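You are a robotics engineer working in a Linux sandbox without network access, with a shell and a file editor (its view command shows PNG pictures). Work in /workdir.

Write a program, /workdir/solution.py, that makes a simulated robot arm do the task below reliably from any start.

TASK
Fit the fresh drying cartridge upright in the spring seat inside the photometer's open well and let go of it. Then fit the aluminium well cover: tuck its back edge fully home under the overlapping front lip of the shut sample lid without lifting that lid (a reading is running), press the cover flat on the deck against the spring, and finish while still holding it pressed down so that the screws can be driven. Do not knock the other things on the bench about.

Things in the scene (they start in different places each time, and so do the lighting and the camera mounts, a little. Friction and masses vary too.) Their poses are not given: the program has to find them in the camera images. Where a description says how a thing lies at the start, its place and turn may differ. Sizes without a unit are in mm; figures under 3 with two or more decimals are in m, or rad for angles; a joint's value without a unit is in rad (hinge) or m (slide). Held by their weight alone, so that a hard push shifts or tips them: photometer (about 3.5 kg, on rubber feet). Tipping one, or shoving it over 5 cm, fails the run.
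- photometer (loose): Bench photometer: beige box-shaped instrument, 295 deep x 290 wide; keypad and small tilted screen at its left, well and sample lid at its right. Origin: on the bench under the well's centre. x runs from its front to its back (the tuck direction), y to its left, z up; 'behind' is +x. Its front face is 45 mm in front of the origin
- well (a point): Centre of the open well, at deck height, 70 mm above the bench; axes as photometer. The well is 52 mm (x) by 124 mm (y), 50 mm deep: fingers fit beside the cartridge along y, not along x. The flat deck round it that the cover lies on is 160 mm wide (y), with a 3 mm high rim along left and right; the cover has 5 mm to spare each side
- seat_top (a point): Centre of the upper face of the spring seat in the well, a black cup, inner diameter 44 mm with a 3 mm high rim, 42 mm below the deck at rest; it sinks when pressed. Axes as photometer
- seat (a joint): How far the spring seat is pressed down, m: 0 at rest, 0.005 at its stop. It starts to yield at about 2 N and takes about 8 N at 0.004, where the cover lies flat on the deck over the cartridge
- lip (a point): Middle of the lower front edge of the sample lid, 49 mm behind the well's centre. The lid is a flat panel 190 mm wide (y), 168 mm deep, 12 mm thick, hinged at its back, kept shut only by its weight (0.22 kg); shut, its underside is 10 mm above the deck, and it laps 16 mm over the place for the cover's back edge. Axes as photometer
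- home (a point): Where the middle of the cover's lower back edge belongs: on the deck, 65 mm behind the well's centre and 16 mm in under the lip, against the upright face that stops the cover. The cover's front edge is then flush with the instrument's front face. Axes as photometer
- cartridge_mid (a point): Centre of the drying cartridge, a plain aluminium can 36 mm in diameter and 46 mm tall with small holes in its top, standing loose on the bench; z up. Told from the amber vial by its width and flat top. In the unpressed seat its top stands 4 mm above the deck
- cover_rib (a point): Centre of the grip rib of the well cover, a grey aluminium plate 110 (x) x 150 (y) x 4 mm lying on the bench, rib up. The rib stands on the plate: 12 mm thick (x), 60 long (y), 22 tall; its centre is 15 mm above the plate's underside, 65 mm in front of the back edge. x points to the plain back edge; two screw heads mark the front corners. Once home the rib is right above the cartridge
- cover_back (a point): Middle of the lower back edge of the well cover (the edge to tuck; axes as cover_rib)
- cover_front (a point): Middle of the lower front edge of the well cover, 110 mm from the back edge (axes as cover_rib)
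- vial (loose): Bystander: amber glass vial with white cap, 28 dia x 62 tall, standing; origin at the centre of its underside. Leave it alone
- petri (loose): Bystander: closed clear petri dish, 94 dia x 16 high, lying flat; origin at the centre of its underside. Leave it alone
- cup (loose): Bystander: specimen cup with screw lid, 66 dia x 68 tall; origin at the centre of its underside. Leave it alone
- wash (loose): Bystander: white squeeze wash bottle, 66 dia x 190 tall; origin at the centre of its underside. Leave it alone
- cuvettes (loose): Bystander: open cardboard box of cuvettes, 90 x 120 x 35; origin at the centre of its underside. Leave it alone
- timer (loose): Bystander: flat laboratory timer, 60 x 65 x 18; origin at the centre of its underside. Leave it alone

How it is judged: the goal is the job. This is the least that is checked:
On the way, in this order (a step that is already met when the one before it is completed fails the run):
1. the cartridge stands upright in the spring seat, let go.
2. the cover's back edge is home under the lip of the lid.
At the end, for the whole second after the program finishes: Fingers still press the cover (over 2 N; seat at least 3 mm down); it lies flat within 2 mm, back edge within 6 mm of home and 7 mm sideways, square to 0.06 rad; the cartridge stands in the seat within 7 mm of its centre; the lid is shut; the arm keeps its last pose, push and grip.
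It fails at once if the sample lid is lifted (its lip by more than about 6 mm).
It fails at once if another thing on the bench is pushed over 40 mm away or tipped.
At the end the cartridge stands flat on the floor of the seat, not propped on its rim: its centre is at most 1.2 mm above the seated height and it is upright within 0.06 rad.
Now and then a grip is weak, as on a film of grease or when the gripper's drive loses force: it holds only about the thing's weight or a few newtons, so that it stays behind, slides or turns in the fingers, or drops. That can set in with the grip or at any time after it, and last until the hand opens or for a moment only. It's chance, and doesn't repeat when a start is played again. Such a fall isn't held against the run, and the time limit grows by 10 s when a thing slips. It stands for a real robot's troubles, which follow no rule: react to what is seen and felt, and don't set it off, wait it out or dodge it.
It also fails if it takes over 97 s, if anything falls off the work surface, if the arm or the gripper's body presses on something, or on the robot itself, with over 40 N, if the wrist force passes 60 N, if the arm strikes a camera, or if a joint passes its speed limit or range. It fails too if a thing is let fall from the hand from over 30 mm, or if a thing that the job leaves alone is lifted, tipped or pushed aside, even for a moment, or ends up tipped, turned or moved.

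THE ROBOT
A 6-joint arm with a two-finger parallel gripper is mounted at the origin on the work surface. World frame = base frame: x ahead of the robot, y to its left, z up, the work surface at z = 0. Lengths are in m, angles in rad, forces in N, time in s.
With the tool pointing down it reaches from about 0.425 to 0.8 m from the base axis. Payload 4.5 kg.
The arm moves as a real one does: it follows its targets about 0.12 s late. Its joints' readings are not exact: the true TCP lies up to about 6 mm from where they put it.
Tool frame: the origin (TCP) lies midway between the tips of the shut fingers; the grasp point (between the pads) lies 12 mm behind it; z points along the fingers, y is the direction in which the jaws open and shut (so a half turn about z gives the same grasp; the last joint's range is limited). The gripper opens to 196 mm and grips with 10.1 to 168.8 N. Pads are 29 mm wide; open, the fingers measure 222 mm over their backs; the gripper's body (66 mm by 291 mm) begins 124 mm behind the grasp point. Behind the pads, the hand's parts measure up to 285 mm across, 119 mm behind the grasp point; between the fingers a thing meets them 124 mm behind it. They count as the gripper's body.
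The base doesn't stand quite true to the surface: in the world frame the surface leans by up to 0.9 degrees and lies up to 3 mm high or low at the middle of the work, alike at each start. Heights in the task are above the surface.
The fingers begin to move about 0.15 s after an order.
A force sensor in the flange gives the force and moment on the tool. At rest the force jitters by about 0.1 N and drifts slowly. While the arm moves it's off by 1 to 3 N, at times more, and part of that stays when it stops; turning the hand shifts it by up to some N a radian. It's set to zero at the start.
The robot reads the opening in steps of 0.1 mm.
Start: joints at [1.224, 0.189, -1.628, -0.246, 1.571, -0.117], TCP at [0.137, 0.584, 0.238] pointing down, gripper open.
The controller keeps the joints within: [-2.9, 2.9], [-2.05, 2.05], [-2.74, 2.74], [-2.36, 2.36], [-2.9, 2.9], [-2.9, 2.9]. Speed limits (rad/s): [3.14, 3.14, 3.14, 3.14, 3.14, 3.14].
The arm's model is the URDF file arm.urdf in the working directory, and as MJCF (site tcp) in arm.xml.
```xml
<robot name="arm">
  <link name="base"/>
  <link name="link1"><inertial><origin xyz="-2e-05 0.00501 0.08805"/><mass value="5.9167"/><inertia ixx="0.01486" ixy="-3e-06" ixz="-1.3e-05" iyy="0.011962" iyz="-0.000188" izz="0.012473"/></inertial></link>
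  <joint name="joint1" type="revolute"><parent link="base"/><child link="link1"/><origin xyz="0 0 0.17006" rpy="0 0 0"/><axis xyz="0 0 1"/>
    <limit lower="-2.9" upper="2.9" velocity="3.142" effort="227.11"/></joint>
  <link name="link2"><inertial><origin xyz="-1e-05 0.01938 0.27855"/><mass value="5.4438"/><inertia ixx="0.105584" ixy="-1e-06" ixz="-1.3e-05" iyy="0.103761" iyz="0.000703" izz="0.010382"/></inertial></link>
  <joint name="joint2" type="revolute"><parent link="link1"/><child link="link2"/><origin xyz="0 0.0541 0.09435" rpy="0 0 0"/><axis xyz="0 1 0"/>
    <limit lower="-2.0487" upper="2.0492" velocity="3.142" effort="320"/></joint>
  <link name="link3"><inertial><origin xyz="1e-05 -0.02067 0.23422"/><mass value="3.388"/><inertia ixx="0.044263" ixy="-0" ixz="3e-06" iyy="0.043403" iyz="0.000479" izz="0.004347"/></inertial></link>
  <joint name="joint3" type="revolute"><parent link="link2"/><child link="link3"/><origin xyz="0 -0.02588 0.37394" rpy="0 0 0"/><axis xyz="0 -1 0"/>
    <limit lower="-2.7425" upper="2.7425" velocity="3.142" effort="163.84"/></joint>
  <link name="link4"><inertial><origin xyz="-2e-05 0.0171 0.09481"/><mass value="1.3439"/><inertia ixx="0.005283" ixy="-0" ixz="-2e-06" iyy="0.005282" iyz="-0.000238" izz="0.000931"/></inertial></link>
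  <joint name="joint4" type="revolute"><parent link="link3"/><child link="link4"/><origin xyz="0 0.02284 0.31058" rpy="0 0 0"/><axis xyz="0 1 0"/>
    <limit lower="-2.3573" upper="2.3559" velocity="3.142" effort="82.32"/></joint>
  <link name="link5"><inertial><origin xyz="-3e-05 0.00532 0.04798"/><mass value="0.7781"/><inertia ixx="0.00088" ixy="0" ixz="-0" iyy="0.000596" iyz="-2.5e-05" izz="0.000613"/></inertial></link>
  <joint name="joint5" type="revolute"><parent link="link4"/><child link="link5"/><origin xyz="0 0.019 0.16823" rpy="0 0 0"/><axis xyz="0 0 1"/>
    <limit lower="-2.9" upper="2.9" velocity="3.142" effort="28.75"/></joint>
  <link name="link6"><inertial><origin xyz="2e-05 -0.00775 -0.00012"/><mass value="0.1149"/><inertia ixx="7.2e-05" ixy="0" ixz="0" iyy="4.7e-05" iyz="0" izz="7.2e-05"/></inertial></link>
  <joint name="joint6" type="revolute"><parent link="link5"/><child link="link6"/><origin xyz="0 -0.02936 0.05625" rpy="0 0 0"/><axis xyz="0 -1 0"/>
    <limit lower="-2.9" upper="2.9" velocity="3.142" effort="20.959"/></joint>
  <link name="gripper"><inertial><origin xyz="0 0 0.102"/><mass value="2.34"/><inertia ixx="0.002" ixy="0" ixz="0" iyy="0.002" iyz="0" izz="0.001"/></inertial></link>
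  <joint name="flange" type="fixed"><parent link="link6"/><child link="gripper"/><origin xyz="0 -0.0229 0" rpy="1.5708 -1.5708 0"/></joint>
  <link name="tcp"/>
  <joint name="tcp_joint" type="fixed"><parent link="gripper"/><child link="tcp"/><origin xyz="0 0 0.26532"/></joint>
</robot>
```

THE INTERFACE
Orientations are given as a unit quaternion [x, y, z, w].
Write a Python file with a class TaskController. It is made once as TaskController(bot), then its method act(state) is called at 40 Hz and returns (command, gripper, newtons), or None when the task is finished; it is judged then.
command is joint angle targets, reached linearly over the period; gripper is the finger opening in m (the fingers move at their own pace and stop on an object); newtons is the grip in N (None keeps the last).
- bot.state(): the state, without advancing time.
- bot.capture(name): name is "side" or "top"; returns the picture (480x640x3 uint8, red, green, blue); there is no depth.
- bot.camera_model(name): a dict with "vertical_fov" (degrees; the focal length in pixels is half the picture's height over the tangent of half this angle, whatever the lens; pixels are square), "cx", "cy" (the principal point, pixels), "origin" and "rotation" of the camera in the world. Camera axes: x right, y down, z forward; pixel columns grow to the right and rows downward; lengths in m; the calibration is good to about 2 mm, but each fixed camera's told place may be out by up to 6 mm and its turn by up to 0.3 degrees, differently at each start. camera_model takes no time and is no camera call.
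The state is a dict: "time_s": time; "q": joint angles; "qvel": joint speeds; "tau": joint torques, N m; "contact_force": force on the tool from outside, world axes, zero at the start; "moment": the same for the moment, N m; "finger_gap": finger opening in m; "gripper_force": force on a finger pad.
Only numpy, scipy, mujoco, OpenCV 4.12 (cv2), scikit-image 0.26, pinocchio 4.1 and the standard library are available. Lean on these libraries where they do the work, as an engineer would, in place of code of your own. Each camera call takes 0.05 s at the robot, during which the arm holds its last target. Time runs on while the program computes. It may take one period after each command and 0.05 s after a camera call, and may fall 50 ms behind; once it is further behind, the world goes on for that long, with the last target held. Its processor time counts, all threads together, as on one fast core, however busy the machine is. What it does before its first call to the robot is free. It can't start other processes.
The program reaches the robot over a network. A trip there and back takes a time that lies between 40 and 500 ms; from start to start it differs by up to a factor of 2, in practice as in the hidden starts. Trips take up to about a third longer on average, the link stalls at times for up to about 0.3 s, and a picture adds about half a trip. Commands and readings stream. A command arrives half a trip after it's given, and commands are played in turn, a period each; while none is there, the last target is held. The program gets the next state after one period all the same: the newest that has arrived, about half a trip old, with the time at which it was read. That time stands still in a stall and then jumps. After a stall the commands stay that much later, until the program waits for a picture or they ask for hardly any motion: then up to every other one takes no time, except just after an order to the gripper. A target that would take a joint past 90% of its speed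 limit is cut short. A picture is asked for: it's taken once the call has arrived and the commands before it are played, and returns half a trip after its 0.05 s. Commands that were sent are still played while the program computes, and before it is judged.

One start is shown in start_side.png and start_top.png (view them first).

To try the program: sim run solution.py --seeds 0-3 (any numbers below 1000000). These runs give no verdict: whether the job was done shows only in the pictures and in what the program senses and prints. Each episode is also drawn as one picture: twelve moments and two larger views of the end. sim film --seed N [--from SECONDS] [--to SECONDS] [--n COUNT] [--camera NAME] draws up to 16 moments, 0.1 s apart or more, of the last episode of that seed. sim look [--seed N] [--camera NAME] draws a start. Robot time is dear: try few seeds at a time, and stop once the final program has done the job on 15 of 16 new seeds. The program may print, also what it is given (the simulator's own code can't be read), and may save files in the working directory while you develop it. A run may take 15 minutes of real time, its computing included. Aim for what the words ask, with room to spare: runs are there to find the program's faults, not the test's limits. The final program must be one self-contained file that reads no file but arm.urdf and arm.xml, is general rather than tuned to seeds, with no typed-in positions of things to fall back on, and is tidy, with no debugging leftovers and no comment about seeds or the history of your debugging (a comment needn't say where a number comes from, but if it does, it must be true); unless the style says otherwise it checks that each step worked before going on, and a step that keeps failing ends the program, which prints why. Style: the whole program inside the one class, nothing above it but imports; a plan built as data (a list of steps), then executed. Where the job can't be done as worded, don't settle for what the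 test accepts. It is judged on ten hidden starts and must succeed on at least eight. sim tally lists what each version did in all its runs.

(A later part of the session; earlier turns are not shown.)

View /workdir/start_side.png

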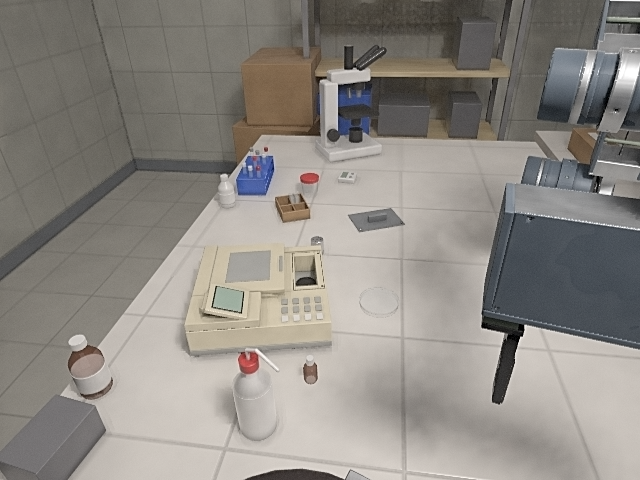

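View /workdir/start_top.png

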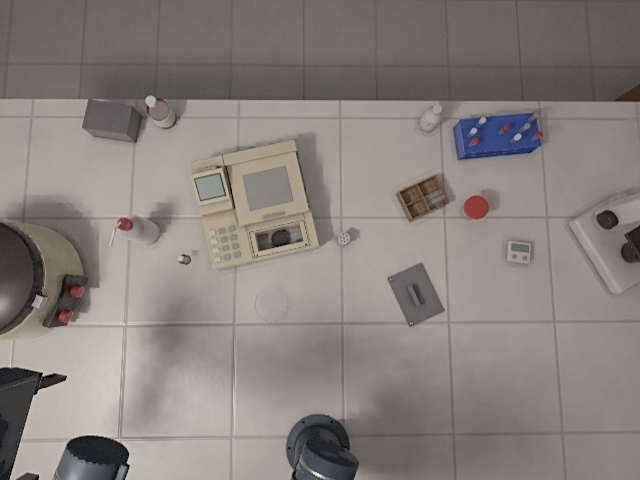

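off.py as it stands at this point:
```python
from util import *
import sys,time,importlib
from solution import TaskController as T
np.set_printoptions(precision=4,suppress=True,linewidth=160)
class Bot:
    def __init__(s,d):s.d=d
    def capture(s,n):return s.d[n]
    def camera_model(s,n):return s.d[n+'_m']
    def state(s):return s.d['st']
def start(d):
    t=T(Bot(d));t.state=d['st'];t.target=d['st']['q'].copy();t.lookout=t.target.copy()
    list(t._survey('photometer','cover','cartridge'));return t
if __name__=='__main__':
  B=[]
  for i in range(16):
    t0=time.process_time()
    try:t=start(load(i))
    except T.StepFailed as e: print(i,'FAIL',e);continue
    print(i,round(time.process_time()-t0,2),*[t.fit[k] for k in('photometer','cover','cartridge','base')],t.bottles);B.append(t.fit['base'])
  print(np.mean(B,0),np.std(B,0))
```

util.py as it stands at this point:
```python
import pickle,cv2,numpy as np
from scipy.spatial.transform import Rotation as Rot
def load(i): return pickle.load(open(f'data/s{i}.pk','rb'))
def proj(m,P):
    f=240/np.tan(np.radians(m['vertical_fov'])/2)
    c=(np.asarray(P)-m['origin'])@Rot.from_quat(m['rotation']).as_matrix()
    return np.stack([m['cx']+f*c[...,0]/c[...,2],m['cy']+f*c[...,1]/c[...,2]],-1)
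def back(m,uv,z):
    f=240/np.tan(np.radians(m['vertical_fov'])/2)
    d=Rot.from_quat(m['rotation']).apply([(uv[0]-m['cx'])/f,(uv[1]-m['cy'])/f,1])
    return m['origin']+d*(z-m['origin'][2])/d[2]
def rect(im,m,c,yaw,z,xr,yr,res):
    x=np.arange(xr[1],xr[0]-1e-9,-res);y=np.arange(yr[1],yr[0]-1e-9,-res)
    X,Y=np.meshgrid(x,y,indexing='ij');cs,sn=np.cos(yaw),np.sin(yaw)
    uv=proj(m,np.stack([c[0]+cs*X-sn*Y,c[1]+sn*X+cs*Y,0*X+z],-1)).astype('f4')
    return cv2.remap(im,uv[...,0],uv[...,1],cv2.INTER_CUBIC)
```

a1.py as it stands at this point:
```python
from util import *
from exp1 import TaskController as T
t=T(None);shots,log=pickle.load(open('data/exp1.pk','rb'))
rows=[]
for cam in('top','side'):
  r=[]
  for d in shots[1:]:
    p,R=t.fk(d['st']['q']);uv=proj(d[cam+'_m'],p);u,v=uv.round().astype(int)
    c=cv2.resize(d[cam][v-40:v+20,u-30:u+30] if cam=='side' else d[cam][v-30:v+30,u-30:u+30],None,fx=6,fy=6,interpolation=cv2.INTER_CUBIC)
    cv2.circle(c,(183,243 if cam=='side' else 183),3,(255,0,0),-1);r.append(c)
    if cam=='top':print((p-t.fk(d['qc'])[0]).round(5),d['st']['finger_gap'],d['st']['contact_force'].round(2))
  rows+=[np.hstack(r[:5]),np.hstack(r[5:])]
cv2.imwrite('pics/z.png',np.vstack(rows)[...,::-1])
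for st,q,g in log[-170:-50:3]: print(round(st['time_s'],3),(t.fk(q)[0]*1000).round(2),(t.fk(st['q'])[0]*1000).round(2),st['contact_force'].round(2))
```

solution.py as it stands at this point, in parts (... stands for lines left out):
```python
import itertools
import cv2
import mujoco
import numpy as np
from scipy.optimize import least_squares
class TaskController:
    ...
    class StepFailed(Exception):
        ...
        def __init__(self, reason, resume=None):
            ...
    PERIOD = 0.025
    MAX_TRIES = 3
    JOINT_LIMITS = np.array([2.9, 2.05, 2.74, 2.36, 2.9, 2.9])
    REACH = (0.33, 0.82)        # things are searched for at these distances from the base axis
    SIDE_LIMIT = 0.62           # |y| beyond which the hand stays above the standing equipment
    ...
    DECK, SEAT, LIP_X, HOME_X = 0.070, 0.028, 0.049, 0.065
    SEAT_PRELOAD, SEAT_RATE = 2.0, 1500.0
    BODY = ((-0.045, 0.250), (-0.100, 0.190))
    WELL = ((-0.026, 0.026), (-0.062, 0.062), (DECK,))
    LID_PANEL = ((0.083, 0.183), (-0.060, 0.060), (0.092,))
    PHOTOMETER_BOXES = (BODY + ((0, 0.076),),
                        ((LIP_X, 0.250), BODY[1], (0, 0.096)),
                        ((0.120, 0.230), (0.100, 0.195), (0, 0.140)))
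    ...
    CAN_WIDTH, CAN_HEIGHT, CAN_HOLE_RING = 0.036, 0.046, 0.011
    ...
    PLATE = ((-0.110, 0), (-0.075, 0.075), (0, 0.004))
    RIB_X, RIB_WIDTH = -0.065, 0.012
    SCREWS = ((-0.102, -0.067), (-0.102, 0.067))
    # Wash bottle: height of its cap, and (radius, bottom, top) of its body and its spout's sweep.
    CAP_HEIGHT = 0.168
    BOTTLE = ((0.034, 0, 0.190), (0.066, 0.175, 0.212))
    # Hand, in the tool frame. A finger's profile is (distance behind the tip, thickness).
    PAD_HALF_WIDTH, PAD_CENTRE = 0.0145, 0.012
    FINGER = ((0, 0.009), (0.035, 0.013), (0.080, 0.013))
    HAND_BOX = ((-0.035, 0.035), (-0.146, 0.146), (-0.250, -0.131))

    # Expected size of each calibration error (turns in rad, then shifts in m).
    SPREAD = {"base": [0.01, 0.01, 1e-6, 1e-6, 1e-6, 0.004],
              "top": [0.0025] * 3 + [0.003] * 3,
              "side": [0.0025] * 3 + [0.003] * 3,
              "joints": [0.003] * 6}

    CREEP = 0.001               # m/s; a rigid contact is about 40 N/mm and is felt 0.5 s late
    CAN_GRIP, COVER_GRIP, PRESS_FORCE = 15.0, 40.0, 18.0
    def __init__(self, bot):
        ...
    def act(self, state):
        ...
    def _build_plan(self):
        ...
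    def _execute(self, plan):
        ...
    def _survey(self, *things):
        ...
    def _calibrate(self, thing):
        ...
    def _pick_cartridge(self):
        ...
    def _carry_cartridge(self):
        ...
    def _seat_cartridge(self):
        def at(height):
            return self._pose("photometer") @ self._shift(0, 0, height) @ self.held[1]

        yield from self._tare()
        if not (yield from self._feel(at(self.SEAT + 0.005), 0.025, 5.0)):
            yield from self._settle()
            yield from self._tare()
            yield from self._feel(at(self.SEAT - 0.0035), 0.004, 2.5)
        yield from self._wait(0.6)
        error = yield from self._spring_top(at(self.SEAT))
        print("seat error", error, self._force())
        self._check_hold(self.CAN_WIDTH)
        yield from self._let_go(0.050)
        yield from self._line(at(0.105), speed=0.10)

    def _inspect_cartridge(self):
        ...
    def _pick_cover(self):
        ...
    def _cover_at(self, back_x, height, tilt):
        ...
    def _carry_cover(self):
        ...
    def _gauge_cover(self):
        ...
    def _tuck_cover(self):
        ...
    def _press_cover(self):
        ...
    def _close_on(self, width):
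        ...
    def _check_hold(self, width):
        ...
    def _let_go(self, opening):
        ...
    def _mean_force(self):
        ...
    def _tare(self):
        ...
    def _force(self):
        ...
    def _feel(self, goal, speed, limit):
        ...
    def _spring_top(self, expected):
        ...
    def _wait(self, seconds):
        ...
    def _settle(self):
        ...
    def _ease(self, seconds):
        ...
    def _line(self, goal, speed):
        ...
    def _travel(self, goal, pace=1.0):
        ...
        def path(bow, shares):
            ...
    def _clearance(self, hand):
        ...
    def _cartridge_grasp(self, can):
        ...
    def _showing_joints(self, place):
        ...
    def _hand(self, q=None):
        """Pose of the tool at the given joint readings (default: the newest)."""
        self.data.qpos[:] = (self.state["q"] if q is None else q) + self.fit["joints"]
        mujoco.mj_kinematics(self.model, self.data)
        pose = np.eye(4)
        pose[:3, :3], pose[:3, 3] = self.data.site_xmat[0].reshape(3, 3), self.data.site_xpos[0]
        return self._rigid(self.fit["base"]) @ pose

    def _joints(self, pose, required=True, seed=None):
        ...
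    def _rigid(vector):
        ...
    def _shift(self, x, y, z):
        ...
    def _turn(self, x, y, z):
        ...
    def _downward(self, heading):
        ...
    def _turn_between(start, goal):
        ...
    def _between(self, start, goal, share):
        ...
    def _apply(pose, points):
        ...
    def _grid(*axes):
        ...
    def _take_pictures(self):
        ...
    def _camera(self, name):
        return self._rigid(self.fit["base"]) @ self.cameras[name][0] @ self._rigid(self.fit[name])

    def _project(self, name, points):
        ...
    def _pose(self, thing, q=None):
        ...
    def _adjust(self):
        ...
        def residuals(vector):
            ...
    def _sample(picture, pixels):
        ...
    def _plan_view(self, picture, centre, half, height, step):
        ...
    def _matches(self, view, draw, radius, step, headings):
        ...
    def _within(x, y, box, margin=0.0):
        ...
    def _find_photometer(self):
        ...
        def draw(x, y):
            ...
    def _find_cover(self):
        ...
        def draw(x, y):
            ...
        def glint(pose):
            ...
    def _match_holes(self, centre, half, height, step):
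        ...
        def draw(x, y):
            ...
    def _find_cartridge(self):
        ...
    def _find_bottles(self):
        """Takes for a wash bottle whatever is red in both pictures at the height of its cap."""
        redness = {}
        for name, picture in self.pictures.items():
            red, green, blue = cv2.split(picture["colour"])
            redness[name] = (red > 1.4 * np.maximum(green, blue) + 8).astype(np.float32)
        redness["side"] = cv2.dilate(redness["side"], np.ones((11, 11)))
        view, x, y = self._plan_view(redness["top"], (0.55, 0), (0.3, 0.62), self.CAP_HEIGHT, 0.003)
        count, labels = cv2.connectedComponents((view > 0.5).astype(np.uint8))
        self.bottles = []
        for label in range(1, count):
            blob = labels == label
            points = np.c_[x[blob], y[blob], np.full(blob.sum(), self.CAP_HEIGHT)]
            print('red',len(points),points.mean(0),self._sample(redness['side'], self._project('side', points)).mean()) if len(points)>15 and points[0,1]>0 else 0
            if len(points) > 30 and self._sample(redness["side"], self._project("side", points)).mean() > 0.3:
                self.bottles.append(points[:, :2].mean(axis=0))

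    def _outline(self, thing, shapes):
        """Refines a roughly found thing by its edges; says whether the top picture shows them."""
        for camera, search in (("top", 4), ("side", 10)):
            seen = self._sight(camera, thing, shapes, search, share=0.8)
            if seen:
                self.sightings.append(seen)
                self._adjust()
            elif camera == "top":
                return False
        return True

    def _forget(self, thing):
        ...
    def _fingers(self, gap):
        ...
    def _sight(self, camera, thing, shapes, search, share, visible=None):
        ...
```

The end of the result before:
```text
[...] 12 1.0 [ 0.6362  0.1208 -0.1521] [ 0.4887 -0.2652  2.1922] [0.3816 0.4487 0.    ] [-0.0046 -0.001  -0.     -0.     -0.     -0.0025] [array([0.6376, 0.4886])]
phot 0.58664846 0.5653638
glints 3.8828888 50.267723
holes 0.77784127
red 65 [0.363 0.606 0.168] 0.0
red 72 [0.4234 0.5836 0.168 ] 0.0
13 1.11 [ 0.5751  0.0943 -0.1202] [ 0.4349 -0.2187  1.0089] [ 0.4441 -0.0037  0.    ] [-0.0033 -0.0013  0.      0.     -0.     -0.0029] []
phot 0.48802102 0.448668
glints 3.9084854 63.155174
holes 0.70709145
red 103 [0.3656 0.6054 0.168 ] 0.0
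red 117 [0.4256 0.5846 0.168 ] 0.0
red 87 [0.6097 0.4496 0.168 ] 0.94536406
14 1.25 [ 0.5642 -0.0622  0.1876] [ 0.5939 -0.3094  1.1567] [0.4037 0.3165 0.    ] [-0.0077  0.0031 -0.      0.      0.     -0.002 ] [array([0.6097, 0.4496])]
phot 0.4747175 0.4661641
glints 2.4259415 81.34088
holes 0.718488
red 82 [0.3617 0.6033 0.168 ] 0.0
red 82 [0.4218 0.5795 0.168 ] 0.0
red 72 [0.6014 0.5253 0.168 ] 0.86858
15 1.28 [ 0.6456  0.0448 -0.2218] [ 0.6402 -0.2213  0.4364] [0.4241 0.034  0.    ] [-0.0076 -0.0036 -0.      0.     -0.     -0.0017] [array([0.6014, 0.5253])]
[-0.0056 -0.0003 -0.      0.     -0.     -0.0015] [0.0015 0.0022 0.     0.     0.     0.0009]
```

```bash
cd /workdir; cat > ed.py <<'E'
s=open('solution.py').read()
def rep(a,b):
    global s
    assert s.count(a)==1,(s.count(a),a)
    s=s.replace(a,b);open('solution.py','w').write(s)
def between(a,b,new):
    global s
    assert s.count(a)==1,a
    i=s.index(a);j=s.index(b,i);s=s[:i]+new+s[j:];open('solution.py','w').write(s)
E
python - <<'E'
from ed import *
between('        redness = {}','    def _outline','''        redness = {}
        for name, picture in self.pictures.items():
            red, green, blue = cv2.split(cv2.blur(picture["colour"], (3, 3)))
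            tint = (red - np.maximum(green, blue)) / (red + green + 20)
            redness[name] = tint - np.median(tint[::8, ::8])
        view, x, y = self._plan_view(redness["top"], (0.55, 0), (0.3, 0.62), self.CAP_HEIGHT, 0.003)
        beside = cv2.dilate(redness["side"], np.ones((13, 13)))
        count, labels = cv2.connectedComponents((view > 0.05).astype(np.uint8))
        self.bottles = []
        for label in range(1, count):
            blob = labels == label
            points = np.c_[x[blob], y[blob], np.full(blob.sum(), self.CAP_HEIGHT)]
            if len(points) > 25 and np.median(self._sample(beside, self._project("side", points))) > 0.13:
                print('red',len(points),view[blob].max(),np.median(self._sample(beside, self._project("side", points))))
                self.bottles.append(points[:, :2].mean(axis=0))

''')
E
OMP_NUM_THREADS=1 python off.py | grep -v -e sight -e phot -e glint -e holes | cut -c 1-40,110-
cat > fing.py <<'E'
from off import *
shots,log=pickle.load(open('data/exp1.pk','rb'))
t=start(shots[0])
print('---')
for k in (1,2,4,7,6):
    d=shots[k];t.bot.d=d;t.target=d['qc'];t._take_pictures()
    for c in t.cameras:
        s=t._sight(c,'hand',t._fingers(d['st']['finger_gap']),12,.5,lambda p:p[:,2]>-.045) if k!=2 and (k,c)!=(6,'top') else None
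        if s:t.sightings.append(s)
    t._adjust();print(k,*[t.fit[n] for n in('photometer','cover','cartridge','base','joints')])
for s in t.sightings:
    r=((t._project(s['camera'],t._apply(t._pose(s['thing'],s['q']),s['points']))-s['pixels'])*s['normals']).sum(1)
    print(s['camera'],s['thing'],len(r),r.std().round(2),np.linalg.lstsq(s['normals'],r)[0])
    if s['thing']=='hand':
        z=s['points'][:,2];o=abs(s['points'][:,1])>.021
        print('    tip',r[z>-1e-4].mean().round(2),'back',[r[o&(z<a)&(z>a-.01)].mean().round(2) for a in(-.001,-.011,-.021,-.031)],'in',[r[~o&(z<a)&(z>a-.01)].mean().round(2) for a in(-.001,-.011,-.021,-.031)])
p,_=None,None
q=[st['q'] for st,_,_ in log if st['contact_force'][2]>3 and st['time_s']>37][0];print('touch z',t._hand(q)[:3,3])
print(t.fit['top'],t.fit['side'])
E
python fing.py 2>/dev/null| sed -n '/---/,$p' | sed 's/np.float64//g'
```

```text
red 138 0.3370096 0.34830868
0 1.16 [0.5917 0.0445 0.2241] [ 0.512  -   -0.     -0.0014] [array([0.5492, 0.5231])]
red 138 0.35786277 0.36781448
1 1.14 [ 0.585   0.1196 -0.2436] [ 0.402.     -0.     -0.0011] [array([0.6215, 0.4752])]
red 101 0.21840629 0.35993502
2 1.12 [ 0.6339  0.0205 -0.2089] [ 0.410  0.     -0.     -0.0001] [array([0.6062, 0.4942])]
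red 124 0.2626146 0.36823648
3 1.11 [ 0.617  -0.03    0.0379] [ 0.424.      0.     -0.001 ] [array([0.5721, 0.4413])]
red 143 0.3270291 0.25911605
4 1.05 [ 0.6004 -0.0276 -0.2092] [ 0.448  0.     -0.     -0.0007] [array([0.6176, 0.4507])]
red 132 0.34173727 0.38183975
5 1.12 [ 0.5258  0.1623 -0.1107] [ 0.536 -0.      0.     -0.0015] [array([0.6203, 0.4818])]
red 142 0.30450836 0.34811118
6 0.93 [ 0.5885 -0.0831 -0.062 ] [ 0.536.     -0.     -0.0013] [array([0.5562, 0.5053])]
red 133 0.33450586 0.35971752
7 0.99 [ 0.6135  0.1775 -0.1328] [ 0.437 -0.     -0.     -0.0012] [array([0.5919, 0.4654])]
red 151 0.32731935 0.29139137
8 1.01 [0.5548 0.0941 0.146 ] [ 0.4938 -   -0.     -0.0033] [array([0.5935, 0.4393])]
red 132 0.3200428 0.27913225
9 1.11 [0.655  0.0554 0.1357] [ 0.4579 -   -0.      0.0005] [array([0.619 , 0.5084])]
red 134 0.2880117 0.17225924
10 1.07 [ 0.5439 -0.0393 -0.1757] [ 0.550.      0.     -0.0015] [array([0.5922, 0.4911])]
red 132 0.31172803 0.22964397
11 1.01 [ 0.6181  0.0129 -0.2302] [ 0.580.     -0.     -0.0021] [array([0.5573, 0.4602])]
red 141 0.33068576 0.30772004
red 26 0.17782225 0.14429465
12 0.99 [ 0.6362  0.1208 -0.1521] [ 0.480.     -0.     -0.0025] [array([0.638 , 0.4912]), array([ 0.8127, -0.571 ])]
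red 118 0.16971062 0.3552847
13 1.12 [ 0.5751  0.0943 -0.1202] [ 0.43   0.     -0.     -0.0029] [array([0.5842, 0.4835])]
red 138 0.30228865 0.2293734
14 1.07 [ 0.5642 -0.0622  0.1876] [ 0.590.      0.     -0.002 ] [array([0.6104, 0.4509])]
red 129 0.2705756 0.20703751
15 1.05 [ 0.6456  0.0448 -0.2218] [ 0.640.     -0.     -0.0017] [array([0.6019, 0.5254])]
[-0.0056 -0.0003 -0.      0.     -0.    
---
  sight top hand 0.73 [ 0.19  0.43  0.06 -0.29]
  sight side hand 0.71 [ 0.11 -0.2  -0.03 -0.02]
1 [ 0.6314  0.0165 -0.2087] [ 0.4077 -0.3813  2.7456] [ 0.4884 -0.1291  0.    ] [-0.0058  0.002  -0.     -0.     -0.     -0.0003] [ 0.0019 -0.0013  0.003  -0.0019  0.0011 -0.0004]
2 [ 0.6314  0.0165 -0.2087] [ 0.4077 -0.3813  2.7456] [ 0.4884 -0.1291  0.    ] [-0.0058  0.002  -0.      0.     -0.     -0.0003] [ 0.0019 -0.0013  0.003  -0.0019  0.0011 -0.0004]
  sight top hand 0.73 [-0.3  -0.36 -0.35 -0.27]
  sight side hand 0.85 [-0.56  1.41  0.23 -0.19]
4 [ 0.63    0.0172 -0.2095] [ 0.4061 -0.3803  2.7448] [ 0.487  -0.1282  0.    ] [-0.006   0.0016  0.     -0.     -0.     -0.0005] [ 0.0038 -0.0018  0.0023 -0.0016  0.0019 -0.0006]
  sight top hand 0.78 [-0.86 -0.12 -0.03 -0.12]
  sight side hand 0.9 [ 0.05  0.85 -0.06  0.01]
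7 [ 0.6299  0.0173 -0.2099] [ 0.406  -0.3799  2.7443] [ 0.4868 -0.128   0.    ] [-0.006   0.001  -0.     -0.     -0.     -0.0008] [ 0.0042 -0.0022  0.0023 -0.0017  0.0014 -0.0008]
  sight side hand 0.93 [-0.05  1.07 -0.1  -0.01]
6 [ 0.6298  0.0174 -0.2099] [ 0.4059 -0.3798  2.7443] [ 0.4868 -0.128   0.    ] [-0.0059  0.001  -0.      0.      0.     -0.0009] [ 0.0043 -0.0022  0.0024 -0.0015  0.0013 -0.0008]
top photometer 280 0.26 [ 0.0201 -0.0213]
side photometer 217 0.28 [0.0194 0.0227]
top cover 184 0.2 [-0.017  -0.0243]
side cover 108 0.15 [ 0.0751 -0.022 ]
top cartridge 2 0.0 [ 0. -0.]
top hand 22 0.2 [0.0281 0.0253]
    tip 0.07 back [(nan), (-0.58), (-0.25), (nan)] in [(0.02), (nan), (0.1), (nan)]
side hand 58 0.25 [-0.0117  0.0792]
    tip 0.14 back [(nan), (-0.48), (-0.3), (-0.25)] in [(0.12), (0.05), (0.22), (-0.03)]
top hand 35 0.31 [ 0.0338 -0.038 ]
    tip 0.08 back [(-0.55), (-0.47), (-0.19), (-0.29)] in [(0.19), (-0.17), (0.27), (0.19)]
side hand 55 0.26 [ 0.0319 -0.1892]
    tip -0.06 back [(-0.47), (-0.44), (-0.32), (-0.18)] in [(0.16), (0.1), (0.12), (0.1)]
top hand 47 0.25 [-0.0761  0.0554]
    tip 0.1 back [(-0.49), (-0.29), (0.01), (-0.12)] in [(0.11), (0.11), (0.26), (0.04)]
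side hand 43 0.24 [-0.0608  0.0542]
    tip 0.18 back [(-0.4), (-0.22), (-0.04), (-0.02)] in [(0.17), (0.11), (0.17), (0.17)]
side hand 43 0.3 [ 0.0424 -0.1449]
    tip 0.15 back [(-0.53), (-0.41), (-0.1), (-0.02)] in [(0.26), (0.25), (0.26), (-0.12)]
touch z [0.4008 0.2832 0.0042]
[-0.0012  0.001   0.001   0.0015  0.002   0.0015] [ 0.0017  0.0022 -0.0005  0.0024 -0.0011  0.0035]
```

```bash
cd /workdir; cat > lean.py <<'E'
from util import *
from scipy.ndimage import gaussian_filter1d as gf
from scipy.optimize import least_squares
from scipy.signal import find_peaks
out=[]
for i in range(16):
    d=load(i);rows=[]
    V={c:rect(d[c],d[c+'_m'],(0,0),0,0,(.25,.85),(-.7,.55),.001).astype(float).mean(2) for c in('top','side')}
    for r in range(0,580,30):
        x=.85-(r+15)*.001;pk={}
        for c in V:
            p=np.log(V[c][r:r+30].mean(0)+5);g=gf(p,9)-gf(p,2.5);k,_=find_peaks(g,height=.012,distance=40);k=k[(k>1)&(k<len(g)-2)]
            k=[j for j in k if g[j]<.09 and abs(p[max(j-14,0)]-p[min(j+14,len(p)-1)])<.06]
            pk[c]=np.array([.55-.001*(j+.5*(g[j-1]-g[j+1])/(g[j-1]-2*g[j]+g[j+1])) for j in k])
        for y in pk['top']:
            if len(pk['side']):
                y2=pk['side'][abs(pk['side']-y).argmin()]
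                if abs(y2-y)<.025:
                    a,b=d['top_m']['origin'],d['side_m']['origin']
                    rows.append((x,y,(y-y2)/((y-a[1])/a[2]-(y-b[1])/b[2])))
    A=np.array(rows);s=least_squares(lambda p:p[0]+p[1]*(A[:,0]-.5)+p[2]*A[:,1]-A[:,2],[0,0,0],loss='cauchy',f_scale=.0007)
    print(i,len(A),(abs(s.fun)<.001).sum(),s.x.round(4));out.append(s.x)
print(np.mean(out,0),np.std(out,0)/4)
E
python lean.py
```

```text
0 46 41 [ 0.0069 -0.0124  0.0093]
1 38 31 [-0.0033 -0.0183  0.0184]
2 52 44 [ 0.0002 -0.0038  0.014 ]
3 38 32 [ 0.0004 -0.0074  0.0053]
4 67 62 [-0.0003 -0.0149  0.0111]
5 40 21 [ 0.0025 -0.0138  0.0121]
6 51 43 [ 0.0009 -0.0033  0.0055]
7 44 38 [-0.0006 -0.0079  0.0077]
8 38 30 [ 0.0083 -0.0072  0.0069]
9 30 25 [-0.0085 -0.0195  0.0213]
10 41 35 [-0.0019 -0.0122  0.0117]
11 46 37 [ 0.0042 -0.012   0.008 ]
12 31 12 [ 0.0077 -0.011   0.0107]
13 44 38 [ 0.0076 -0.0183  0.0138]
14 41 36 [ 0.0066 -0.0058  0.0138]
15 62 41 [ 0.001  -0.0096  0.0111]
[ 0.00197216 -0.01108961  0.01129028] [0.00113028 0.00122184 0.00105908]
```

```bash
cd /workdir; python - <<'E'
from ed import *
rep('''    # Expected size of each calibration error (turns in rad, then shifts in m).
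    SPREAD = {"base": [0.01, 0.01, 1e-6, 1e-6, 1e-6, 0.004],''','''    # How the robot's base stands on the bench (turns in rad, then shifts in m), measured from the
    # tile joints in both cameras, and the expected size of each calibration error.
    MOUNT = np.array([-0.011, -0.011, 0, 0, 0, -0.0075])
    SPREAD = {"base": [0.001, 0.001, 1e-6, 1e-6, 1e-6, 0.001],''')
rep('''        return self._rigid(self.fit["base"]) @ pose''','''        return self._rigid(self.MOUNT + self.fit["base"]) @ pose''')
rep('''return self._rigid(self.fit["base"]) @ self.cameras''','''return self._rigid(self.MOUNT + self.fit["base"]) @ self.cameras''')
rep("((0, 0.009), (0.035, 0.013), (0.080, 0.013))","((0, 0.0105), (0.040, 0.013), (0.080, 0.013))")
rep("if len(points) > 25 and","if len(points) > 40 and")
rep("                print('red',len(points),view[blob].max(),np.median(self._sample(beside, self._project(\"side\", points))))\n","")
E
python fing.py 2>/dev/null| sed -n '/---/,$p' | sed 's/np.float64//g' | tail -32
cat > mk.py <<'E'
# builds dev.py: solution.py plus logging of states and pictures
s=open('solution.py').read()
s+='''

import pickle as _p, time as _t
_T=TaskController
class TaskController(_T):
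    def __init__(s,bot):
        s.log=[];s.shots=[];s.tag=_t.time_ns()%10**7;s.n=0;super().__init__(bot);print('log',s.tag)
    def _take_pictures(s):
        super()._take_pictures()
        s.shots.append(dict({n:s.pictures[n]['colour'].astype('u1') for n in s.pictures},**{n+'_m':s.bot.camera_model(n) for n in s.pictures},st=s.bot.state(),qc=s.target.copy(),fit=dict(s.fit),held=s.held))
        _p.dump(s.shots,open(f'/workdir/logs/{s.tag}.shots','wb'))
    def act(s,st):
        r=super().act(st);s.log.append((st,s.target.copy(),s.opening,s.grip));s.n+=1
        if r is None or s.n%400==0:_p.dump((s.log,s.fit),open(f'/workdir/logs/{s.tag}.log','wb'))
        return r
'''
open('dev.py','w').write(s)
E
mkdir -p logs; python mk.py; sim run dev.py --seeds 2
```

```text
  sight side hand 0.87 [-0.51  0.95 -0.21  0.08]
1 [ 0.6302  0.0172 -0.2104] [ 0.4072 -0.3809  2.7446] [ 0.4872 -0.1283  0.    ] [-0.0002  0.0005  0.      0.     -0.     -0.0002] [ 0.0026 -0.0015  0.0029 -0.0018  0.0011 -0.0009]
2 [ 0.6302  0.0172 -0.2104] [ 0.4072 -0.3809  2.7446] [ 0.4872 -0.1283  0.    ] [-0.0002  0.0005  0.      0.     -0.     -0.0002] [ 0.0026 -0.0015  0.0029 -0.0018  0.0011 -0.0009]
  sight top hand 0.8 [-0.   -0.15 -0.48 -0.21]
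  sight side hand 0.95 [-0.4   0.33 -0.26 -0.08]
4 [ 0.6293  0.0176 -0.2109] [ 0.4063 -0.3801  2.7442] [ 0.4864 -0.1277  0.    ] [-0.0002  0.0005  0.     -0.     -0.     -0.0003] [ 0.004  -0.0016  0.0026 -0.0017  0.0009 -0.0014]
  sight top hand 0.79 [-0.93 -0.18  0.   -0.13]
  sight side hand 1.0 [-0.11  0.86 -0.08 -0.02]
7 [ 0.6291  0.0179 -0.2113] [ 0.4059 -0.3796  2.7437] [ 0.4861 -0.1273  0.    ] [-0.0002  0.0005  0.      0.     -0.     -0.0003] [ 0.0049 -0.0019  0.0024 -0.0019 -0.     -0.0013]
  sight side hand 1.0 [-0.07  1.2  -0.17  0.01]
6 [ 0.629   0.0179 -0.2113] [ 0.4059 -0.3796  2.7437] [ 0.4861 -0.1273  0.    ] [-0.0002  0.0005  0.      0.     -0.     -0.0003] [ 0.005  -0.0018  0.0024 -0.0017 -0.0002 -0.0014]
top photometer 279 0.28 [0.0498 0.0064]
side photometer 219 0.32 [-0.0549  0.0657]
top cover 184 0.2 [-0.0265 -0.0046]
side cover 107 0.16 [ 0.0335 -0.0416]
top cartridge 2 0.0 [-0. -0.]
top hand 24 0.21 [0.1205 0.0463]
    tip 0.1 back [(-0.42), (-0.38), (-0.03), (nan)] in [(0.02), (0.01), (-0.1), (-0.01)]
side hand 73 0.27 [-0.0049  0.0644]
    tip 0.17 back [(-0.33), (-0.24), (-0.22), (-0.12)] in [(0.17), (0.24), (0.25), (0.06)]
top hand 41 0.31 [-0.0778 -0.0573]
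    tip 0.08 back [(-0.4), (-0.31), (-0.03), (-0.22)] in [(0.29), (-0.11), (0.26), (0.21)]
side hand 62 0.31 [ 0.0226 -0.2292]
    tip -0.1 back [(-0.59), (-0.23), (-0.3), (-0.3)] in [(0.21), (0.12), (0.26), (0.12)]
top hand 48 0.24 [-0.0688  0.0439]
    tip 0.1 back [(-0.12), (-0.26), (-0.09), (-0.01)] in [(0.08), (0.05), (0.28), (0.22)]
side hand 53 0.26 [-0.0054  0.0161]
    tip 0.18 back [(-0.37), (-0.2), (-0.05), (-0.27)] in [(0.15), (0.1), (0.13), (0.08)]
side hand 50 0.26 [ 0.038  -0.1624]
    tip -0.09 back [(-0.2), (-0.31), (-0.15), (0.02)] in [(0.24), (0.26), (0.26), (0.09)]
touch z [0.4008 0.2831 0.0003]
[-0.0015  0.0011  0.001   0.0016  0.0017  0.0028] [ 0.0018  0.003  -0.0017  0.0015 -0.0003  0.0039]
seed 2: stopped at 20.28 s: the program stopped with an error, or used up its computing time (20.28 s, 0.89 s of it while the program computed)
  peaks (forces smoothed over 0.04 s; joint_speed as a share of its limit): {'wrist_N': 4.93, 'joint_speed': 0.64}
  printed:
    Traceback (most recent call last):
      File "/workdir/dev.py", line 780, in act
        r=super().act(st);s.log.append((st,s.target.copy(),s.opening,s.grip));s.n+=1
      File "/workdir/dev.py", line 86, in act
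        next(self.runner)
        ~~~~^^^^^^^^^^^^^
      File "/workdir/dev.py", line 118, in _execute
        yield from action(*arguments)
      File "/workdir/dev.py", line 204, in _seat_cartridge
        yield from self._line(at(0.105), speed=0.10)
                              ~~^^^^^^^
      File "/workdir/dev.py", line 192, in at
        return self._pose("photometer") @ self._shift(0, 0, height) @ self.held[1]
                                                                      ~~~~~~~~~^^^
    TypeError: 'NoneType' object is not subscriptable
    log 2522715
    phot 0.47124577 0.44845277
      sight top photometer 1.0 [-0.   -0.73  0.67  0.08]
      sight side photometer 1.0 [-0.55  0.12  0.17  0.08]
      sight top cover 0.99 [ 0.08  0.1  -0.72  0.11]
      sight side cover 1.0 [-0.43  0.52  0.06 -0.09]
    glints 3.8518066 36.62339
      sight top cover 0.99 [ 0.04  0.02 -0.03  0.08]
      sight side cover 1.0 [-0.43  0.53  0.07 -0.09]
    holes 0.71248204
      0.0 s  survey: done
      sight top hand 0.75 [ 0.18  0.25 -1.31  0.11]
      sight side hand 0.85 [-0.31  0.81  0.02 -0.27]
      3.5 s  calibrate at well: done
      sight top hand 0.94 [-0.88  0.76 -0.5  -0.23]
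      sight side hand 0.94 [ 0.15  0.69  0.2  -0.08]
      5.5 s  calibrate at cartridge: done
    grasp room 0.04913874285094516 [ 1.22464680e-16 -7.49879891e-33 -1.00000000e+00]
     10.5 s  pick cartridge: done
     13.6 s  carry cartridge: done
    seat error 0.0005098620041619462 [0.41194579 0.89646013 4.94907848]
seed 2 drawn, picture: /workdir/pics/film_19_2.png
1 run
```

```bash
cd /workdir; python - <<'E'
from ed import *
rep('''        yield from self._let_go(0.050)
        yield from self._line(at(0.105), speed=0.10)''','''        above = at(0.105)
        yield from self._let_go(0.050)
        yield from self._line(above, speed=0.10)''')
E
python mk.py; sim run dev.py --seeds 8 | grep -v -e 'sight.*cover' -e 'sight.*phot'
```

```text
seed 8: ran (51.61 s, 1.48 s of it while the program computed)
  peaks (forces smoothed over 0.04 s; joint_speed as a share of its limit): {'wrist_N': 16.33, 'joint_speed': 0.7}
  printed:
    log 4255455
    phot 0.5283198 0.48592502
    glints 2.5034714 48.031853
    holes 0.7986207
      0.0 s  survey: done
      sight top hand 0.85 [-0.1   0.48 -0.9  -0.  ]
      sight side hand 0.94 [ 0.49  0.71  0.09 -0.05]
      3.4 s  calibrate at well: done
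      sight top hand 0.93 [ 1.46 -0.02 -0.88 -0.28]
      sight side hand 0.82 [-0.38  0.59 -0.22 -0.16]
      5.5 s  calibrate at cartridge: done
    grasp room 0.004181080344141552 [ 0.07648626 -0.2854506  -0.95533649]
      9.9 s  pick cartridge: done
     12.3 s  carry cartridge: done
    seat error 0.001197074163907015 [0.00436417 0.45240926 3.83982873]
     19.0 s  seat cartridge: done
      sight top hand 0.96 [-0.39  0.23 -0.26 -0.4 ]
      sight side hand 1.0 [ 0.87  0.36 -0.26 -0.02]
     21.3 s  calibrate at cover: done
    inspect 0.69798905 [-0.5  0.5]
     22.1 s  inspect cartridge: done
    plate error 0.9150833186823094
     30.1 s  pick cover: done
     32.4 s  carry cover: done
    gauge error -0.0009781959724565047 [0.64577277 0.08550969 3.52461911]
     37.3 s  gauge cover: done
    stop at [6.44946657e+01 3.69481265e-02 7.23687548e+01] [-3.1904867  -0.01356818  1.75284756]
     42.8 s  tuck cover: done
    pressed at -1.3610172886930967 [-6.95460776  1.05533991 15.47140767] [ 0.01988778  2.00107659 -0.07210795]
     50.0 s  press cover: done
    Finished: the cover is home and held down.
seed 8 drawn, picture: /workdir/pics/film_20_8.png
1 run
```

View /workdir/pics/film_20_8.png

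```bash
cd /workdir; cat > pl.py <<'E'
import sys
from off import *
log,fit=pickle.load(open(f'logs/{sys.argv[1]}.log','rb'));t=T(None);t.fit=fit
a,b,n=map(float,sys.argv[2:5]);W=np.linalg.inv(t._pose('photometer'))
np.set_printoptions(precision=2)
for st,q,o,g in [l for l in log if a<=l[0]['time_s']<=b][::int(n)]:
    print('%.2f'%st['time_s'],(W@t._hand(q))[:3,3]*1000,(W@t._hand(st['q']))[:3,3]*1000,W[:3,:3]@st['contact_force'],W[:3,:3]@st['moment'],'%.1f %.1f'%(st['finger_gap']*1000,st['gripper_force']),o)
E
python pl.py 4255455 24 52 12
```

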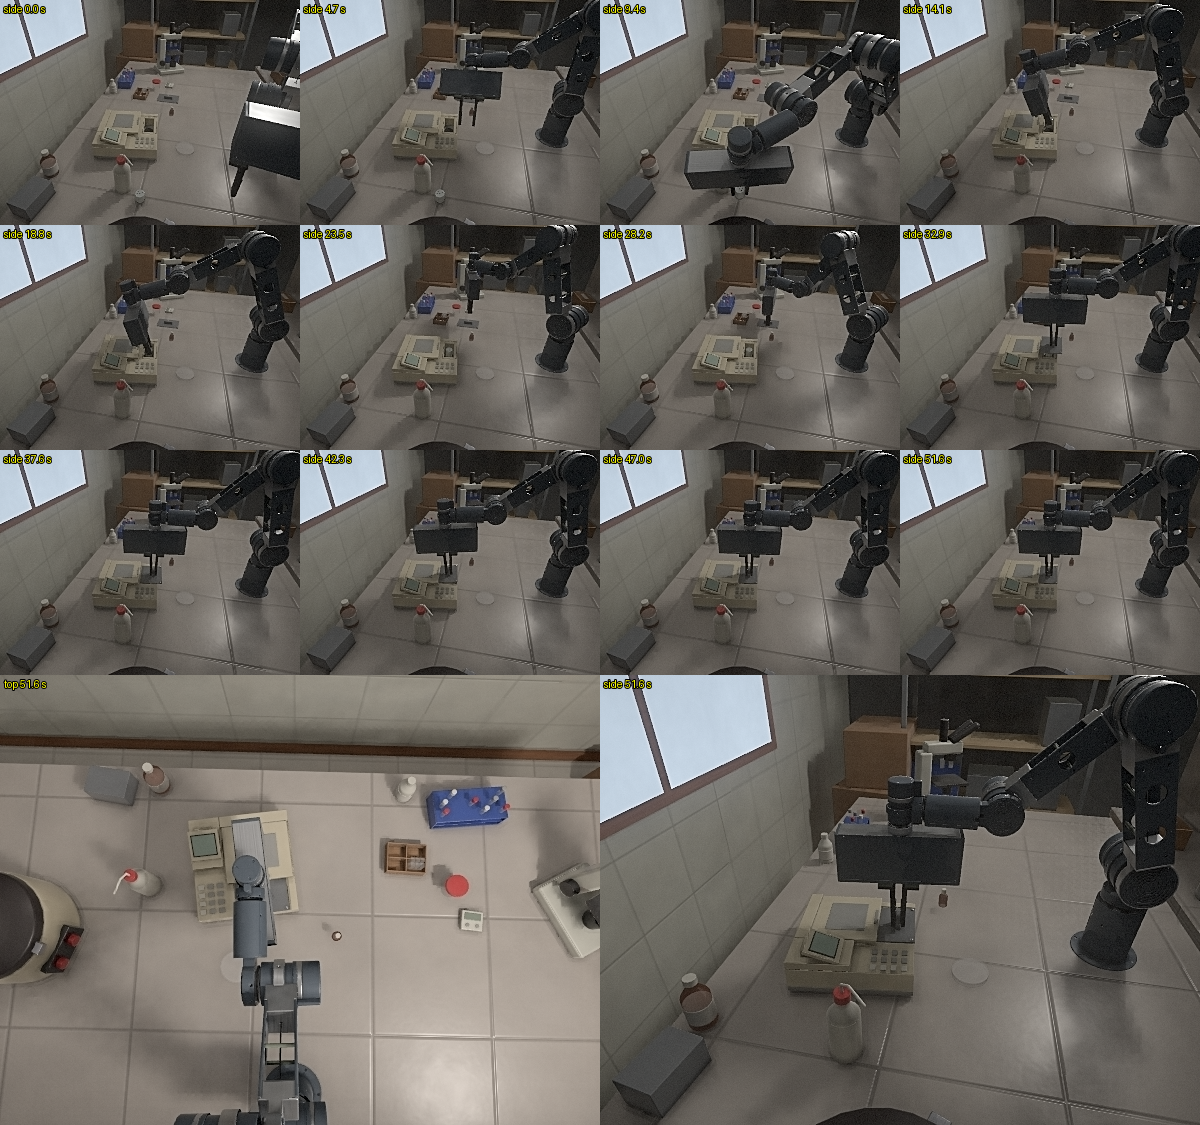

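```text
24.01 [-118.67 -408.49   48.17] [-118.33 -409.13   93.  ] [-1.73  6.34  2.15] [-0.01 -0.03 -0.09] 34.0 0.0 0.034
24.31 [-118.67 -408.49    9.02] [-118.32 -408.93   57.27] [-0.32  6.94  0.84] [-0.02 -0.03 -0.09] 34.0 0.0 0.034
24.58 [-118.67 -408.49    7.  ] [-118.96 -408.26   15.12] [-1.06  7.67 -1.87] [-0.01 -0.   -0.09] 34.0 0.0 0.034
24.89 [-118.67 -408.49    7.  ] [-118.5 -408.7    7.5] [-0.85  7.32 -0.19] [-0.01 -0.01 -0.08] 34.0 0.0 0.034
25.21 [-118.67 -408.49    7.  ] [-118.61 -408.55    7.14] [-1.14  7.88  0.6 ] [-0.02 -0.01 -0.09] 34.0 0.0 0.034
25.50 [-118.67 -408.49    6.77] [-118.65 -408.5     7.03] [-0.54  7.85  0.51] [-0.02 -0.02 -0.09] 34.0 0.0 0.034
25.81 [-118.67 -408.49    6.47] [-118.67 -408.49    6.79] [-1.08  7.48  0.9 ] [-0.02 -0.01 -0.08] 34.0 0.0 0.034
26.06 [-118.67 -408.49    6.17] [-118.67 -408.49    6.54] [-0.99  7.41  0.85] [-0.01 -0.03 -0.08] 34.0 0.0 0.034
26.38 [-118.67 -408.49    5.87] [-118.67 -408.49    6.32] [-0.89  7.52  0.69] [-0.01 -0.02 -0.08] 34.0 0.0 0.034
26.71 [-118.67 -408.49    5.57] [-118.67 -408.49    5.89] [-0.52  7.24  0.81] [-0.02 -0.02 -0.08] 34.0 0.0 0.034
27.00 [-118.67 -408.49    5.27] [-118.67 -408.49    5.6 ] [-1.04  7.73  0.44] [-0.01 -0.02 -0.09] 34.0 0.0 0.034
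27.31 [-118.67 -408.49    4.97] [-118.66 -408.49    5.3 ] [-1.23  7.83  0.31] [-0.01 -0.02 -0.09] 34.0 0.0 0.034
27.60 [-118.67 -408.49    4.67] [-118.67 -408.49    5.  ] [-1.    7.3   0.45] [-0.   -0.03 -0.09] 34.0 0.0 0.034
27.90 [-118.67 -408.49    4.4 ] [-118.53 -408.63    4.92] [-1.33  8.29  3.17] [ 0.24  0.07 -0.06] 34.0 1.4 0.034
28.21 [-118.67 -408.49    5.32] [-118.37 -408.82    4.91] [-1.78  8.51  6.25] [ 0.38  0.19 -0.09] 34.0 2.9 0.034
28.50 [-118.67 -408.49    5.32] [-118.38 -408.8     4.9 ] [-0.34  6.72  7.65] [-0.03 -0.28 -0.12] 34.0 3.5 0.0
28.79 [-118.67 -408.49    5.32] [-118.48 -408.75    4.89] [-1.3   7.83  8.16] [ 0.19  0.13 -0.1 ] 11.8 46.2 0.0
29.11 [-118.67 -408.49   10.92] [-118.48 -408.75    4.89] [-1.29  7.88  7.66] [ 0.22  0.04 -0.1 ] 11.8 46.2 0.0
29.41 [-118.67 -408.49   43.36] [-119.84 -407.24    7.49] [-1.13  7.35 -2.93] [ 0.01 -0.01 -0.08] 11.8 43.2 0.0
29.72 [-118.67 -408.49   85.91] [-118.9  -408.21   38.88] [-1.12  8.28 -1.01] [ 0.01 -0.01 -0.08] 11.8 43.2 0.0
30.01 [-118.67 -408.49  106.49] [-118.62 -408.42   79.43] [-1.3   6.92 -0.27] [-0.01 -0.03 -0.07] 11.8 43.2 0.0
30.30 [-115.31 -403.61  107.38] [-118.56 -408.43  104.35] [-2.14  7.3  -0.48] [-0.01 -0.03 -0.07] 11.8 43.2 0.0
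30.59 [ -76.46 -337.54  108.01] [-116.5  -405.67  107.48] [-1.93  5.22 -1.22] [-0.25  0.08 -0.08] 11.8 43.2 0.0
30.90 [ -27.36 -195.95  108.43] [ -85.89 -355.32  107.89] [-3.19  2.87 -1.4 ] [-0.32  0.07 -0.09] 11.8 43.2 0.0
31.22 [-16.88 -58.39 107.84] [ -31.87 -216.68  108.56] [-0.76  2.19 -1.21] [-0.05 -0.17 -0.05] 11.8 43.2 0.0
31.50 [-22.67  -2.07 107.34] [-16.09 -80.73 108.1 ] [ 3.45  2.36 -3.68] [ 0.25 -0.1   0.03] 11.8 43.2 0.0
31.82 [-23.     0.   107.32] [-22.06  -5.97 107.42] [ 1.87  1.55 -1.46] [0.26 0.03 0.06] 11.8 43.2 0.0
32.11 [-23.     0.   107.32] [-22.94  -0.1  107.33] [ 1.75 -1.72 -1.95] [-0.01 -0.01  0.05] 11.8 43.2 0.0
33.08 [-23.    -0.   107.26] [-23.     0.   107.32] [ 1.89 -1.33 -1.61] [-0.02 -0.    0.06] 11.8 43.2 0.0
33.38 [-23.   -0.   98.1] [-22.95  -0.   107.32] [ 1.97 -1.37 -1.42] [-0.01 -0.02  0.03] 11.8 43.2 0.0
33.63 [-23.    -0.    84.49] [-22.77  -0.01 102.48] [ 2.04 -1.31 -0.71] [-0.    0.01  0.03] 11.8 43.2 0.0
33.94 [-23.    -0.    83.32] [-23.15   0.02  87.05] [ 1.99 -1.06 -1.61] [-0.02 -0.    0.05] 11.8 43.2 0.0
34.27 [-23.    -0.    83.32] [-22.92  -0.    83.44] [ 1.77 -0.93 -1.02] [-0.02 -0.01  0.03] 11.8 43.2 0.0
34.56 [-23.    -0.    83.09] [-22.95   0.    83.4 ] [ 1.81 -0.89 -0.86] [-0.01 -0.01  0.04] 11.8 43.2 0.0
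34.88 [-23.    -0.    82.19] [-23.     0.    83.14] [ 1.59 -0.7  -1.08] [-0.02  0.    0.04] 11.8 43.2 0.0
35.17 [-23.    -0.    81.28] [-23.01  -0.01  82.25] [ 1.89 -1.02 -0.97] [-0.02 -0.01  0.03] 11.8 43.2 0.0
35.44 [-23.    -0.    80.38] [-23.    -0.02  81.52] [ 2.36 -1.37 -0.77] [-0.03 -0.01  0.04] 11.8 43.2 0.0
35.76 [-23.    -0.    79.48] [-23.    -0.01  80.57] [ 2.15 -1.18 -0.6 ] [-0.02 -0.02  0.04] 11.8 43.2 0.0
36.07 [-23.    -0.    78.57] [-23.     0.01  79.64] [ 1.78 -1.14 -0.91] [-0.01 -0.01  0.02] 11.8 43.2 0.0
36.38 [-23.    -0.    77.67] [-23.    -0.    78.71] [ 2.34 -0.72 -0.69] [-0.01 -0.01  0.04] 11.8 43.2 0.0
36.67 [-23.    -0.    77.07] [-22.79  -0.03  78.06] [ 1.18 -1.07  1.26] [-0.04  0.03  0.04] 11.8 42.8 0.0
36.97 [-23.    -0.    77.07] [-22.8   -0.04  77.3 ] [ 2.06 -1.08  2.78] [-0.01 -0.02  0.03] 11.8 42.5 0.0
37.27 [-23.    -0.    77.07] [-22.83  -0.04  77.23] [ 2.21 -1.14  3.11] [-0.01 -0.22  0.04] 11.8 42.2 0.0
37.57 [-22.37  -0.    81.39] [-22.88  -0.03  77.17] [ 2.22 -0.93  2.91] [-0.04 -0.32  0.04] 11.8 42.1 0.0
37.85 [-21.48   0.    87.47] [-23.11   0.11  79.12] [ 1.9  -1.76  1.37] [-0.05 -0.2   0.03] 11.8 41.8 0.0
38.17 [-19.94   0.    87.11] [-22.36   0.15  86.04] [ 3.15 -1.34 -1.2 ] [-0.02 -0.52  0.03] 11.8 41.8 0.0
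38.48 [-13.6   -0.    85.62] [-19.89  -0.07  87.15] [ 2.28 -1.03 -1.01] [-0.02 -0.48  0.04] 11.8 41.8 0.0
38.77 [-6.03 -0.   83.85] [-14.29  -0.14  85.84] [ 1.91 -0.68 -0.69] [-0.01 -0.38  0.03] 11.8 41.8 0.0
39.05 [-2.51 -0.   83.03] [-7.46  0.11 84.16] [ 1.44 -0.88 -0.69] [-0.03 -0.32  0.03] 11.8 41.8 0.0
39.38 [-2.37 -0.   82.99] [-2.85  0.22 83.08] [ 1.67 -0.99 -1.23] [-0.02 -0.27  0.02] 11.8 41.8 0.0
39.66 [-2.37 -0.   82.99] [-2.37  0.13 83.  ] [ 1.41 -1.21 -1.18] [-0.01 -0.25  0.02] 11.8 41.8 0.0
39.98 [-2.17 -0.   82.99] [-2.36  0.01 83.  ] [ 1.81 -1.15 -1.42] [-0.02 -0.25  0.03] 11.8 41.8 0.0
40.27 [-1.87 -0.   82.99] [-2.42 -0.   82.82] [ 1.73 -1.31 -1.48] [-0.01 -0.26  0.04] 11.8 41.8 0.0
40.57 [-1.56 -0.   82.99] [-2.12 -0.03 82.76] [ 1.94 -1.03 -1.42] [-0.03 -0.25  0.01] 11.8 41.8 0.0
40.88 [-1.26 -0.   82.99] [-1.5  -0.08 83.03] [ 1.79 -0.9  -1.6 ] [-0.03 -0.26  0.03] 11.8 41.8 0.0
41.17 [-0.96 -0.   82.99] [-1.26 -0.11 83.  ] [ 1.58 -1.01 -1.36] [-0.02 -0.26  0.03] 11.8 41.8 0.0
41.44 [-0.66 -0.   82.99] [-1.   -0.09 83.  ] [ 1.69 -1.08 -1.46] [-0.02 -0.27  0.03] 11.8 41.8 0.0
41.77 [-0.36 -0.   82.99] [-0.67 -0.13 83.  ] [ 1.29 -0.79 -1.34] [-0.02 -0.25  0.04] 11.8 41.8 0.0
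42.08 [-0.06 -0.   82.99] [-0.37 -0.13 82.99] [ 1.39 -0.93 -1.61] [-0.03 -0.25  0.03] 11.8 41.8 0.0
42.38 [ 0.24 -0.   82.99] [-0.11 -0.   82.98] [ 1.09 -1.22 -1.24] [-0.05 -0.19  0.01] 11.8 41.8 0.0
42.67 [ 0.54 -0.   82.99] [ 0.07  0.03 82.91] [-0.53 -0.76 -0.39] [-0.03  0.33 -0.1 ] 11.8 41.9 0.0
42.94 [ 0.18  0.   82.99] [ 0.21  0.07 82.82] [-3.36 -0.42  0.7 ] [ 0.06  1.05 -0.24] 11.8 42.0 0.0
43.27 [ 0.1  -0.   82.75] [ 0.24  0.07 82.78] [-3.35 -0.17  0.98] [ 0.04  1.15 -0.25] 11.8 42.0 0.0
43.57 [-0.07 -0.   80.98] [ 0.15  0.06 82.34] [-0.99 -1.16 -0.22] [-0.14  0.54 -0.17] 11.8 41.8 0.0
43.88 [-0.33 -0.   78.32] [-0.06  0.18 81.04] [ 0.4  -2.01 -1.12] [-0.28  0.19 -0.09] 11.8 41.9 0.0
44.18 [-0.49 -0.   76.69] [-0.14  0.15 78.79] [-0.52 -0.51  1.51] [-0.08  0.58 -0.12] 11.8 42.1 0.0
44.47 [-0.51 -0.   76.45] [-0.19  0.12 77.23] [-1.3  -0.34  3.72] [ 0.02  0.73 -0.13] 11.8 42.4 0.0
44.76 [-0.51 -0.   76.24] [-0.27  0.07 76.76] [ 0.21 -0.07  4.05] [ 0.11  0.56 -0.05] 11.8 42.5 0.0
45.04 [-0.51 -0.   76.03] [-0.28  0.06 76.71] [ 0.25 -0.39  3.94] [ 0.12  0.46 -0.04] 11.8 42.5 0.0
45.37 [-0.51 -0.   75.82] [-0.28  0.05 76.61] [ 0.79 -0.5   3.82] [ 0.12  0.41 -0.04] 11.8 42.6 0.0
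45.67 [-0.51 -0.   75.61] [-0.29  0.05 76.12] [ 1.21 -0.21  4.62] [ 0.13  0.26 -0.04] 11.8 42.6 0.0
45.98 [-0.51 -0.   75.4 ] [-0.31  0.05 75.81] [ 1.44 -0.41  5.24] [ 0.13  0.03 -0.02] 11.8 42.6 0.0
46.27 [-0.51 -0.   75.19] [-0.33  0.05 75.57] [ 2.42 -0.68  4.94] [ 0.09 -0.15 -0.03] 11.8 42.6 0.0
46.54 [-0.51 -0.   74.98] [-0.33  0.04 75.38] [ 1.9  -0.76  5.41] [ 0.09 -0.11 -0.01] 11.8 42.7 0.0
46.87 [-0.51 -0.   74.77] [-0.32  0.04 75.18] [ 1.89 -0.45  6.21] [ 0.1  -0.02 -0.01] 11.8 42.7 0.0
47.11 [-0.51 -0.   74.56] [-0.32  0.04 75.02] [ 1.64 -0.12  6.22] [ 0.11  0.03 -0.02] 11.8 42.8 0.0
47.48 [-0.51 -0.   74.35] [-0.31  0.04 74.87] [ 1.64 -0.53  6.66] [ 0.13  0.11 -0.02] 11.8 42.9 0.0
47.77 [-0.51 -0.   74.2 ] [-0.28  0.04 74.69] [-0.57  0.59  9.14] [ 0.25  0.72 -0.04] 11.8 43.5 0.0
48.08 [-0.51 -0.   74.15] [-0.26  0.04 74.65] [-2.23  1.43 11.21] [ 0.29  1.18 -0.07] 11.8 43.8 0.0
48.36 [-0.51 -0.   74.1 ] [-0.25  0.04 74.64] [-2.71  0.8  12.3 ] [ 0.29  1.41 -0.06] 11.8 44.0 0.0
48.66 [-0.51 -0.   74.07] [-0.24  0.04 74.64] [-3.61  0.97 13.48] [ 0.3   1.6  -0.07] 11.8 44.1 0.0
48.97 [-0.51 -0.   74.04] [-0.23  0.04 74.63] [-4.37  0.87 13.76] [ 0.31  1.75 -0.06] 11.8 44.3 0.0
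49.25 [-0.51 -0.   74.01] [-0.24  0.03 74.63] [-4.26  1.09 13.67] [ 0.29  1.82 -0.06] 11.8 44.3 0.0
49.55 [-0.51 -0.   73.99] [-0.23  0.03 74.63] [-4.61  1.21 14.03] [ 0.3   1.88 -0.06] 11.8 44.4 0.0
49.86 [-0.51 -0.   73.97] [-0.23  0.03 74.63] [-4.74  1.07 14.58] [ 0.3   1.95 -0.07] 11.8 44.4 0.0
```

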